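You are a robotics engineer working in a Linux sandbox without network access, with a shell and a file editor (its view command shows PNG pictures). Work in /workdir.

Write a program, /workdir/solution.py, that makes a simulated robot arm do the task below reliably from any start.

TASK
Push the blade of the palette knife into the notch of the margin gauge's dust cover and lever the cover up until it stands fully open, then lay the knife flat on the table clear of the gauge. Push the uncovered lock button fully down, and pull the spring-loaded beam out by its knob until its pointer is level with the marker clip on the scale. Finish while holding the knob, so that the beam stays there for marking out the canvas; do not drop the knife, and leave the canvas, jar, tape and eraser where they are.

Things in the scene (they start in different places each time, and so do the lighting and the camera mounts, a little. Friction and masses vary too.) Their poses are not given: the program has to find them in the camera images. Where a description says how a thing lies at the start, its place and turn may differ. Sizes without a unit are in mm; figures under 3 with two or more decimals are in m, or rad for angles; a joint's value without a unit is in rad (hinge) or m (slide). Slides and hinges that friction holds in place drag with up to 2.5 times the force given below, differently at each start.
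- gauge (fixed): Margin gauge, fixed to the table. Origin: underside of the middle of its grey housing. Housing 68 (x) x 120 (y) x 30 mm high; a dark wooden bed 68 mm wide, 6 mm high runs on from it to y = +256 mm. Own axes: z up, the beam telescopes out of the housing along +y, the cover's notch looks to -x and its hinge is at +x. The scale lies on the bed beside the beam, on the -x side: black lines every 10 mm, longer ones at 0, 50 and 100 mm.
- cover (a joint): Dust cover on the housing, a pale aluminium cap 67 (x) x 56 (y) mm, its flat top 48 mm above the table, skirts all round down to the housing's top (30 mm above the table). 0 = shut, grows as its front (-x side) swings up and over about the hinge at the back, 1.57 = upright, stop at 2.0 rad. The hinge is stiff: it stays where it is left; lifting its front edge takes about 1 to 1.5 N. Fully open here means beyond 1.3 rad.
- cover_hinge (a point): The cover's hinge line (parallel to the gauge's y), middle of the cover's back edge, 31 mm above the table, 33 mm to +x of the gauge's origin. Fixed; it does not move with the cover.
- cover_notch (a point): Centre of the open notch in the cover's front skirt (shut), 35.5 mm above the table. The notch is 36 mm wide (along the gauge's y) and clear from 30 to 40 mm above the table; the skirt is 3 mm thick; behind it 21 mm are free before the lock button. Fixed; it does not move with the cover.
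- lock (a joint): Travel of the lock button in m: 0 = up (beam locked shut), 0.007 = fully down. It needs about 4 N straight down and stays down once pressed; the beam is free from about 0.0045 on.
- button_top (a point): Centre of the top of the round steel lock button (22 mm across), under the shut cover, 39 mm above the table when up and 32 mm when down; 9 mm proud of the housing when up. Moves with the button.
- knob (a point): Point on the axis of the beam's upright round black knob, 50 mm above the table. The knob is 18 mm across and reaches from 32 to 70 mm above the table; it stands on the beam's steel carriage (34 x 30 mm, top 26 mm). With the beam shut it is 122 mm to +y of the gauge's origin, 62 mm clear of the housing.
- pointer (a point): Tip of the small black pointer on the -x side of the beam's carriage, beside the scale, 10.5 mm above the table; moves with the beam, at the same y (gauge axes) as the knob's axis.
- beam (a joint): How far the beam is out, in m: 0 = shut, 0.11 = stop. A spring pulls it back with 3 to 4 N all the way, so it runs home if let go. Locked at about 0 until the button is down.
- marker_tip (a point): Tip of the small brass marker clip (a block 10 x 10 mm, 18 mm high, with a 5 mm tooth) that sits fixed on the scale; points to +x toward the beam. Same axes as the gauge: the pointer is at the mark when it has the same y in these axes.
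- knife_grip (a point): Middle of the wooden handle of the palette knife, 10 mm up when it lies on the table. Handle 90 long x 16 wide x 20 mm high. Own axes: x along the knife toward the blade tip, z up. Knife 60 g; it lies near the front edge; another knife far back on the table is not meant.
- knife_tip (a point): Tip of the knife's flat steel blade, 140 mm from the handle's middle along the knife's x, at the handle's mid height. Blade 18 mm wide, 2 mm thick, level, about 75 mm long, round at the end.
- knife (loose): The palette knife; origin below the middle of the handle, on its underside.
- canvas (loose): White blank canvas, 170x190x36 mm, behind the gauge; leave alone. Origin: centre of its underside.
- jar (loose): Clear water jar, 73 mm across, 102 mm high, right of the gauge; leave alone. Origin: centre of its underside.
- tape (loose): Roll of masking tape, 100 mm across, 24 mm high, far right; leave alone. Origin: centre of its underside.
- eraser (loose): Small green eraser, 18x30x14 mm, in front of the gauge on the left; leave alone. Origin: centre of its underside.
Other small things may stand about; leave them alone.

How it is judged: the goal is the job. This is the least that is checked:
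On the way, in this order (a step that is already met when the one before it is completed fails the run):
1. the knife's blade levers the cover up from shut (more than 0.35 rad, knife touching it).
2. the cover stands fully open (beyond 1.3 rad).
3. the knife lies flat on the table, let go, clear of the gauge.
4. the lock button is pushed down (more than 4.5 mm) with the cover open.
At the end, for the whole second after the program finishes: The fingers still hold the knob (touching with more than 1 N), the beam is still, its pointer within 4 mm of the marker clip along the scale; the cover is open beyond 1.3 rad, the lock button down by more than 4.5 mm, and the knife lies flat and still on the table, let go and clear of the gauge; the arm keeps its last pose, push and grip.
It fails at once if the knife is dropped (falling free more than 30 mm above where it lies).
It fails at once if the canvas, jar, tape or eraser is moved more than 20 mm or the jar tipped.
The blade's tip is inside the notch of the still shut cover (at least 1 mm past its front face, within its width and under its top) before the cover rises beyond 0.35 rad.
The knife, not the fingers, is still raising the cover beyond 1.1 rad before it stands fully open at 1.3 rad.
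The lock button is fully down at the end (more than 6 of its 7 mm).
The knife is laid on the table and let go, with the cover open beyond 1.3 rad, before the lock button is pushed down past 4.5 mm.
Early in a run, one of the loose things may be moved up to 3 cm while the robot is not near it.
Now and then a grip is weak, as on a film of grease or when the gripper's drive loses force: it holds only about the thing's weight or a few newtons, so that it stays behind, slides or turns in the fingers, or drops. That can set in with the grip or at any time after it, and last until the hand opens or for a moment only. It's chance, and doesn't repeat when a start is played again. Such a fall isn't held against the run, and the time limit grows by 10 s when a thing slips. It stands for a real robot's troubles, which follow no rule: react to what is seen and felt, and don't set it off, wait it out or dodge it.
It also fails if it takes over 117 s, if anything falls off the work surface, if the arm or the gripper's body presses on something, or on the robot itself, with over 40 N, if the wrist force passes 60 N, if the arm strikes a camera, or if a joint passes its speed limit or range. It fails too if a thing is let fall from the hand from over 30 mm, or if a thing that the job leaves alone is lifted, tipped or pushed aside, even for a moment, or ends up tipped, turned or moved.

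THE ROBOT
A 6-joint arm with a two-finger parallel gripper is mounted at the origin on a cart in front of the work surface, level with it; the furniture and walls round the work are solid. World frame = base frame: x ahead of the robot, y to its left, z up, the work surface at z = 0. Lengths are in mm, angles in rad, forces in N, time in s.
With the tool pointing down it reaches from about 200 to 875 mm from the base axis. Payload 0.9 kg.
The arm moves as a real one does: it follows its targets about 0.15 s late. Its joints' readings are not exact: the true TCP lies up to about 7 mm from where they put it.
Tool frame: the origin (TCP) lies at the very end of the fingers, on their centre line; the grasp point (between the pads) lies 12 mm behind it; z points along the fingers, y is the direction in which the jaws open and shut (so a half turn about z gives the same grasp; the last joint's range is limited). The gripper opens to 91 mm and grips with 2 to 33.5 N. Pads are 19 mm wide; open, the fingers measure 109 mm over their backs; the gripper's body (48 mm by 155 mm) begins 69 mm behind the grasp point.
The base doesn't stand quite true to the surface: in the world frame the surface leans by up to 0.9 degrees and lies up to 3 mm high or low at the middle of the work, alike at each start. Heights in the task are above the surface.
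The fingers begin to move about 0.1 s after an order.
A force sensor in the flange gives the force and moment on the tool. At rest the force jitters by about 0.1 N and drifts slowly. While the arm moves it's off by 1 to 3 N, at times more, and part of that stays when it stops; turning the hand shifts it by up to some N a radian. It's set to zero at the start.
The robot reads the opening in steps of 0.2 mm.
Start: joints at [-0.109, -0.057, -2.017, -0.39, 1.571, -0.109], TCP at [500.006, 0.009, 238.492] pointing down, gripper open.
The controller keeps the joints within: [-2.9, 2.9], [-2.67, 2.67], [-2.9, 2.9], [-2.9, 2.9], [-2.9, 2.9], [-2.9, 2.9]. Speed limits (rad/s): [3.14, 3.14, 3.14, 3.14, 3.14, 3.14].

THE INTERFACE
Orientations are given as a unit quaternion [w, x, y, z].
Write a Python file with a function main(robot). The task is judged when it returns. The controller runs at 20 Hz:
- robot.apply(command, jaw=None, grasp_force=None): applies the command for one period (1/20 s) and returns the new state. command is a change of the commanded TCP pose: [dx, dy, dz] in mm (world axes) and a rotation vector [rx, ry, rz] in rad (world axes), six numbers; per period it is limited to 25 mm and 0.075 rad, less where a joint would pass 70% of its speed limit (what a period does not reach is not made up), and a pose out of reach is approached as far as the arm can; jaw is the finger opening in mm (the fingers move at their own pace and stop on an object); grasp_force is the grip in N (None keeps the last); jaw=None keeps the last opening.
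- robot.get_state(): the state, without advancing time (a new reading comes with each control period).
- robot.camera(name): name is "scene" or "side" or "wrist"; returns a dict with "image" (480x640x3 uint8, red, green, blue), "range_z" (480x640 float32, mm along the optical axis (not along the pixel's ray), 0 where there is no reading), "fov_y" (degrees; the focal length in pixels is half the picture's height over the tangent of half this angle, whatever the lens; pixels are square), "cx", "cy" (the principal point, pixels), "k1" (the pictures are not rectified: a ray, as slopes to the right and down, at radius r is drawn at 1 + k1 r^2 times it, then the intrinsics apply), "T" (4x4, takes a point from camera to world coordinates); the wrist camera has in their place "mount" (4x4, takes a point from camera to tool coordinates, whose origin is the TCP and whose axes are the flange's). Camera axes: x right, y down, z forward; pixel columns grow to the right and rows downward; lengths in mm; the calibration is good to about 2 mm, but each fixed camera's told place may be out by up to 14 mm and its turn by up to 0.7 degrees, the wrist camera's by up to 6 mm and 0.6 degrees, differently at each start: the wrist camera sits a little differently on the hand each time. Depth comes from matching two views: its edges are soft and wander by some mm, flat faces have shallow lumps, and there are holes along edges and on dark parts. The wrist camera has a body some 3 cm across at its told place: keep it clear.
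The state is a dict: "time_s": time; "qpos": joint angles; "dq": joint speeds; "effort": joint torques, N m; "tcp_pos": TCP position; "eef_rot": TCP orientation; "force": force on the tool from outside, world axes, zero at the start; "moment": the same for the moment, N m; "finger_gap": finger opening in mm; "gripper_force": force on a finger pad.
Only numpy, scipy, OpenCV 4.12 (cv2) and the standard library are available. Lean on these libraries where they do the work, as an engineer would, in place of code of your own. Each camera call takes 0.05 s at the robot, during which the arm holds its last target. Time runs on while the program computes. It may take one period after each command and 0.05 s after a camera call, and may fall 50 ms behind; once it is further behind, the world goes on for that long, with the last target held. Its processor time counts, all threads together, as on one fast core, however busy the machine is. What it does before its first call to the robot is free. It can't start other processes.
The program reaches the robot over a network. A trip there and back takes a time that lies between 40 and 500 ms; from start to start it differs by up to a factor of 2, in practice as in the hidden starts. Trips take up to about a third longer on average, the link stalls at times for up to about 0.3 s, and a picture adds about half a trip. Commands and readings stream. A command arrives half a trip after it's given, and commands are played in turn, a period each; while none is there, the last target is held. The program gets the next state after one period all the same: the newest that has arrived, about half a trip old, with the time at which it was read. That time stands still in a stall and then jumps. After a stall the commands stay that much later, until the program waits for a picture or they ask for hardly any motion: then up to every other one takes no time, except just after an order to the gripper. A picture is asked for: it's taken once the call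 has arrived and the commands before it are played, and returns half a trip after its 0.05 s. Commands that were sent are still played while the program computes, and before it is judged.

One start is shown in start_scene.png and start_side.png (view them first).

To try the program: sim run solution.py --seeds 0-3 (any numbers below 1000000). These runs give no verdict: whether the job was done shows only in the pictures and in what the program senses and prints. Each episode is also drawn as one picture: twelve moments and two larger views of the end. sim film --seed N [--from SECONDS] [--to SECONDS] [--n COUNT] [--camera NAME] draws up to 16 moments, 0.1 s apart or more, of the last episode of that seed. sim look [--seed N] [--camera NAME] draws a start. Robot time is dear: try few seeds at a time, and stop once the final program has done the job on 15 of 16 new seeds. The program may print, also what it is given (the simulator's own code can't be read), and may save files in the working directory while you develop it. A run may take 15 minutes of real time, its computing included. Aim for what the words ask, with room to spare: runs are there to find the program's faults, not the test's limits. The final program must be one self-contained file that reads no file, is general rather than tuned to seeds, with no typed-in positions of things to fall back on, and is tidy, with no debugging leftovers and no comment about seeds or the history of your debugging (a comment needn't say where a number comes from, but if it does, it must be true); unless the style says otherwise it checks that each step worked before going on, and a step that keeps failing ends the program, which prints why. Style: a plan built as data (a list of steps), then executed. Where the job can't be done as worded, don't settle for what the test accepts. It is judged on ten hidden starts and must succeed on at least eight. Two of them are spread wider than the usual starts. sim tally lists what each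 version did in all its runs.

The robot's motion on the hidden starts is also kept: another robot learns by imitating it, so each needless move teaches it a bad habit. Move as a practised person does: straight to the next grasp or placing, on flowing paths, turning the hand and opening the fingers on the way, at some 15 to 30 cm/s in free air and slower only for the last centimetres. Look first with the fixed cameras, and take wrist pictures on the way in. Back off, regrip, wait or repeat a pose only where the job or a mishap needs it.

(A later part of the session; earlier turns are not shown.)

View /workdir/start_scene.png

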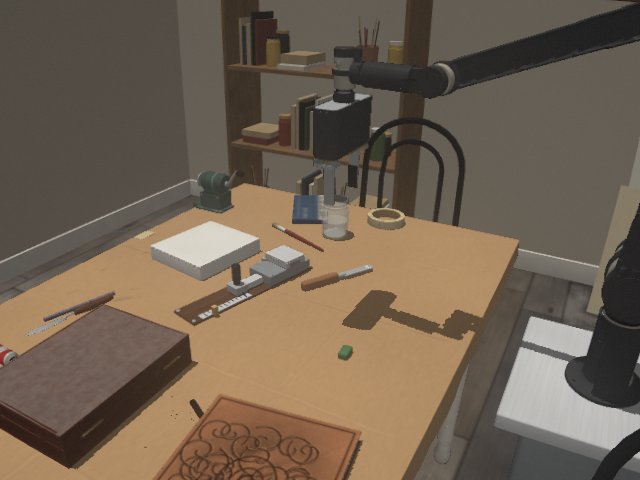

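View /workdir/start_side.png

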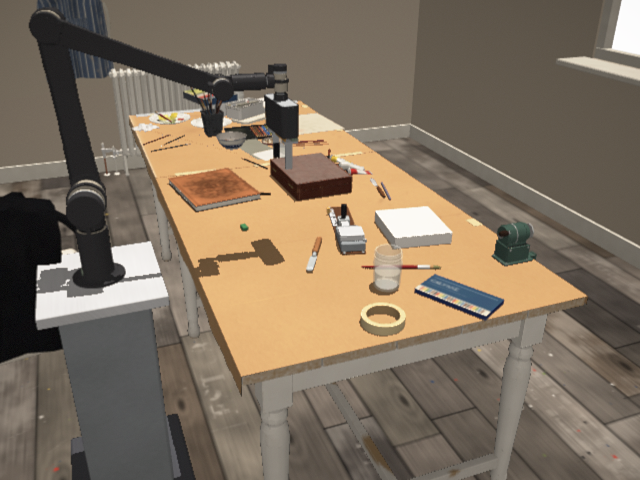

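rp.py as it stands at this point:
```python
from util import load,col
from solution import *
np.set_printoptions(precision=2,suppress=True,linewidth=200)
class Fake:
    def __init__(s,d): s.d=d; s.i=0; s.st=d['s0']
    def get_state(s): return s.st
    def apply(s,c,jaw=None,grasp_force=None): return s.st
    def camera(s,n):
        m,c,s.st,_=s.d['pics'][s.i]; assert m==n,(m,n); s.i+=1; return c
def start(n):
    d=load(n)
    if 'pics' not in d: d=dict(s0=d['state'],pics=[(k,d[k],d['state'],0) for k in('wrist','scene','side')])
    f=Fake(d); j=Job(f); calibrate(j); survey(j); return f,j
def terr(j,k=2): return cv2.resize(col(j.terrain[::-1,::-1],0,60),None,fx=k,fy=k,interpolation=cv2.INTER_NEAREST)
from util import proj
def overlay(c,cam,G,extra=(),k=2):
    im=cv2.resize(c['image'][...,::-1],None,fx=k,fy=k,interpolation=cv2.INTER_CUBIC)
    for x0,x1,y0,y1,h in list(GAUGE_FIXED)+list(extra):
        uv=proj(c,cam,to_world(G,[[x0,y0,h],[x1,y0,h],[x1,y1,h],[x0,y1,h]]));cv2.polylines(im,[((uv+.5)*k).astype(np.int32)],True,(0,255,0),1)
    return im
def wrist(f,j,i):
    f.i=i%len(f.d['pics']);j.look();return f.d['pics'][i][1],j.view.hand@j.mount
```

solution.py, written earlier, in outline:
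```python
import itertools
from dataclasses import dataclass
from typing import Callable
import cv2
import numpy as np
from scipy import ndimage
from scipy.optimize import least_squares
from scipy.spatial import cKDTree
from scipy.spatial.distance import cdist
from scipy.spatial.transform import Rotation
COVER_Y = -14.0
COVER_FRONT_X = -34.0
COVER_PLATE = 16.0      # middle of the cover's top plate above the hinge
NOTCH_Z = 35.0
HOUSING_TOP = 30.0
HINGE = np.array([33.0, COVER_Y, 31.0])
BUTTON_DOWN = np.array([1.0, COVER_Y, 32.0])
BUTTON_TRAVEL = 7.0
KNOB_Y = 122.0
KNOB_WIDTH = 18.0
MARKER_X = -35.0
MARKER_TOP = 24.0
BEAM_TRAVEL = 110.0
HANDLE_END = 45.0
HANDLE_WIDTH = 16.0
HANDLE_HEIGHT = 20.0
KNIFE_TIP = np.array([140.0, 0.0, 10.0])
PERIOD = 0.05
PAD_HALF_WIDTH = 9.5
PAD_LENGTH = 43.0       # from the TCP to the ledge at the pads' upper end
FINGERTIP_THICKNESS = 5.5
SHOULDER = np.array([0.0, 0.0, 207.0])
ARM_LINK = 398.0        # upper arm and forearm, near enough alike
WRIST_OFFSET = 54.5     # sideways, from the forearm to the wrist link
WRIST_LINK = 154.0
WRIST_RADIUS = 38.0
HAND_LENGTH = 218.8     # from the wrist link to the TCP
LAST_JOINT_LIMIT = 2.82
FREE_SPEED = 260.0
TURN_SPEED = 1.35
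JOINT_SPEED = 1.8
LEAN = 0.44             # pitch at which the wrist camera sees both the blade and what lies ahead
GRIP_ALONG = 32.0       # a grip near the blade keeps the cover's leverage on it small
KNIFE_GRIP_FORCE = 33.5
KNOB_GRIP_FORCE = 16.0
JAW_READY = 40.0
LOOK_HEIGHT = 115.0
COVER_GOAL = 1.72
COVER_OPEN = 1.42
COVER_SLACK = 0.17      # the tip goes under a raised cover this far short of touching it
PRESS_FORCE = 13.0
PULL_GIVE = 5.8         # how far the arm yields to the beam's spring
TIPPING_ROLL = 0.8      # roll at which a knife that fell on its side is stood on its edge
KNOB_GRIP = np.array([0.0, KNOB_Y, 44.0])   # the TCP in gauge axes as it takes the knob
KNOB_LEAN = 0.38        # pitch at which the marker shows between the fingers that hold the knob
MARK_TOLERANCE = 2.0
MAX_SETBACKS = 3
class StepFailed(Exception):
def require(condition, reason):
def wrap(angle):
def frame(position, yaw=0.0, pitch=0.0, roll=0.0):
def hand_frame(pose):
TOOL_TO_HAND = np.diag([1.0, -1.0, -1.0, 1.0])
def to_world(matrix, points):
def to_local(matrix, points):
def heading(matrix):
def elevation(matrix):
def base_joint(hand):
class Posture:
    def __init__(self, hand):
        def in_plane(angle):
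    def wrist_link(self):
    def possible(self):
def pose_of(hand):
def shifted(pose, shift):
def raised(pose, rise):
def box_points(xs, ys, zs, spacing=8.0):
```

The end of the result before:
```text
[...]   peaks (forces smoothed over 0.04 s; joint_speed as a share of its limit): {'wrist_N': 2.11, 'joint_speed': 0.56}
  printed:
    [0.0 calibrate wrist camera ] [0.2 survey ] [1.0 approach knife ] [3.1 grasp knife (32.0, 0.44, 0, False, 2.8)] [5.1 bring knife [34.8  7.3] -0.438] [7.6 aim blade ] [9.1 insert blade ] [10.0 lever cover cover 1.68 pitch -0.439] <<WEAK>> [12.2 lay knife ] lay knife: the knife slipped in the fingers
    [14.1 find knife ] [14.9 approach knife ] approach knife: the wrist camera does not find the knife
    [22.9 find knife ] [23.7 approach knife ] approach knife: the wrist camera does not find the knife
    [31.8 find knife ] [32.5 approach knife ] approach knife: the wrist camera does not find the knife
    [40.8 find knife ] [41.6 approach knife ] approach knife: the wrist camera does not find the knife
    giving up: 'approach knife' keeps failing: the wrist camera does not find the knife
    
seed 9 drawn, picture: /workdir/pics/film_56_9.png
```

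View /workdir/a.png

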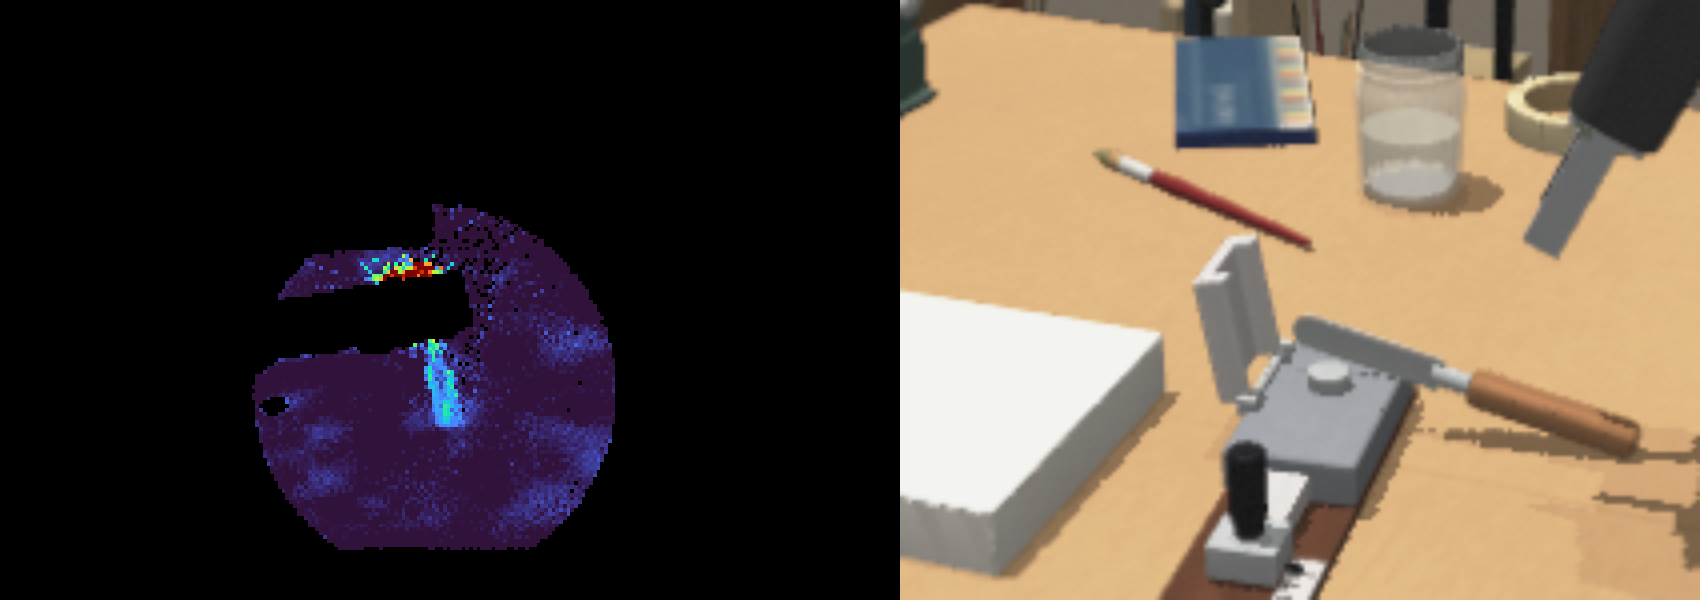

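```bash
cd /workdir; cat > t4.py <<'E'
from rp import *
import solution
for n in (9,6,4,12,15,13,1):
  f,j=start(f'r{n}');P=f.d['pics'];j.knife_handled=True
  try: wrist(f,j,4);j.locate_gauge()
  except Exception: pass
  f.i=i0=[i for i,p in enumerate(P) if p[0]=='scene'][1];j.knife_last_at=P[f.i][2]['tcp_pos']
  d=lambda k:np.r_[to_local(j.gauge,k[:3,3]).round(),wrap(heading(k)-heading(j.gauge)),elevation(k)]
  find_lost_knife(j);print(n,'fixed',d(j.knife));ims=[]
  for i in (i0+2,i0+3)[:1+(n==9)]:
    if P[i][0]!='wrist': continue
    wrist(f,j,i);r=j.view.relief[may_be_knife(j,j.view.relief)];g=around(j.knife[:3,3],150,3);k,m=search_knife(r,g,True)
    print('   wrist',d(k),m,[(d(x),round(e,2)) for x,e in (s.refine(r,k,True) for s in(KNIFE,KNIFE_ON_SIDE))])
    ims.append(np.hstack([P[i][1]['image'][...,::-1],cv2.resize(col(g.mean_heights(r)[::-1,::-1],0,60),(480,480),interpolation=0)]))
  if n==9: cv2.imwrite('a.png',np.vstack(ims))
E
python3 t4.py
```

View /workdir/a.png

```text
9 fixed [-121.     -9.      2.      0.15    0.  ]
   wrist [-120.    -24.     13.      0.05    0.25] 0.15044378 [(array([-118.  ,  -24.  ,   10.  ,    0.03,    0.2 ]), np.float64(1.15)), (array([-117.  ,  -25.  ,   13.  ,    0.03,    0.21]), np.float64(1.46))]
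   wrist [-95.   -19.    13.     0.05   0.25] 0.22262919 [(array([-115.  ,  -21.  ,    9.  ,    0.06,    0.19]), np.float64(3.63)), (array([-106.  ,  -20.  ,   14.  ,    0.05,    0.17]), np.float64(4.1))]
6 fixed [-125.    -10.      2.     -0.11   -0.  ]
   wrist [-148.    -24.     14.     -0.22    0.25] 0.30346546 [(array([-144.  ,  -25.  ,    7.  ,   -0.16,    0.13]), np.float64(0.89)), (array([-140.  ,  -26.  ,   11.  ,   -0.16,    0.12]), np.float64(2.23))]
4 fixed [-169.     -7.      3.      0.04   -0.  ]
   wrist [-164.    -15.     14.      0.04    0.25] 0.2956959 [(array([-161.  ,  -15.  ,    8.  ,   -0.01,    0.12]), np.float64(0.86)), (array([-159.  ,  -14.  ,   11.  ,   -0.01,    0.11]), np.float64(2.33))]
12 fixed [-160.  -14.    2.    0.   -0.]
   wrist [-161.    -21.     14.      0.      0.25] 0.27330512 [(array([-159.  ,  -21.  ,    7.  ,    0.04,    0.12]), np.float64(0.86)), (array([-156.  ,  -21.  ,   10.  ,    0.04,    0.11]), np.float64(2.3))]
15 fixed [-182.    -38.      2.     -0.02   -0.  ]
   wrist [-180.    -42.      2.      0.08   -0.  ] 0.22084633 [(array([-179.  ,  -42.  ,   -1.  ,    0.07,   -0.06]), np.float64(1.54)), (array([-180.  ,  -42.  ,    2.  ,    0.07,    0.  ]), np.float64(0.75))]
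13 fixed [-266.   -129.      0.      0.24    0.  ]
   wrist [-266.   -132.      0.      0.24    0.  ] 0.23233102 [(array([-265.  , -131.  ,   -3.  ,    0.24,   -0.06]), np.float64(1.49)), (array([-266.  , -131.  ,   -0.  ,    0.24,   -0.  ]), np.float64(0.72))]
1 fixed [-280.     -5.      0.     -0.46   -0.  ]
   wrist [-293.      3.      0.     -0.46   -0.  ] 0.22614628 [(array([-291.  ,    2.  ,   -3.  ,   -0.48,   -0.06]), np.float64(1.53)), (array([-292.  ,    3.  ,   -0.  ,   -0.48,    0.01]), np.float64(0.79))]
```

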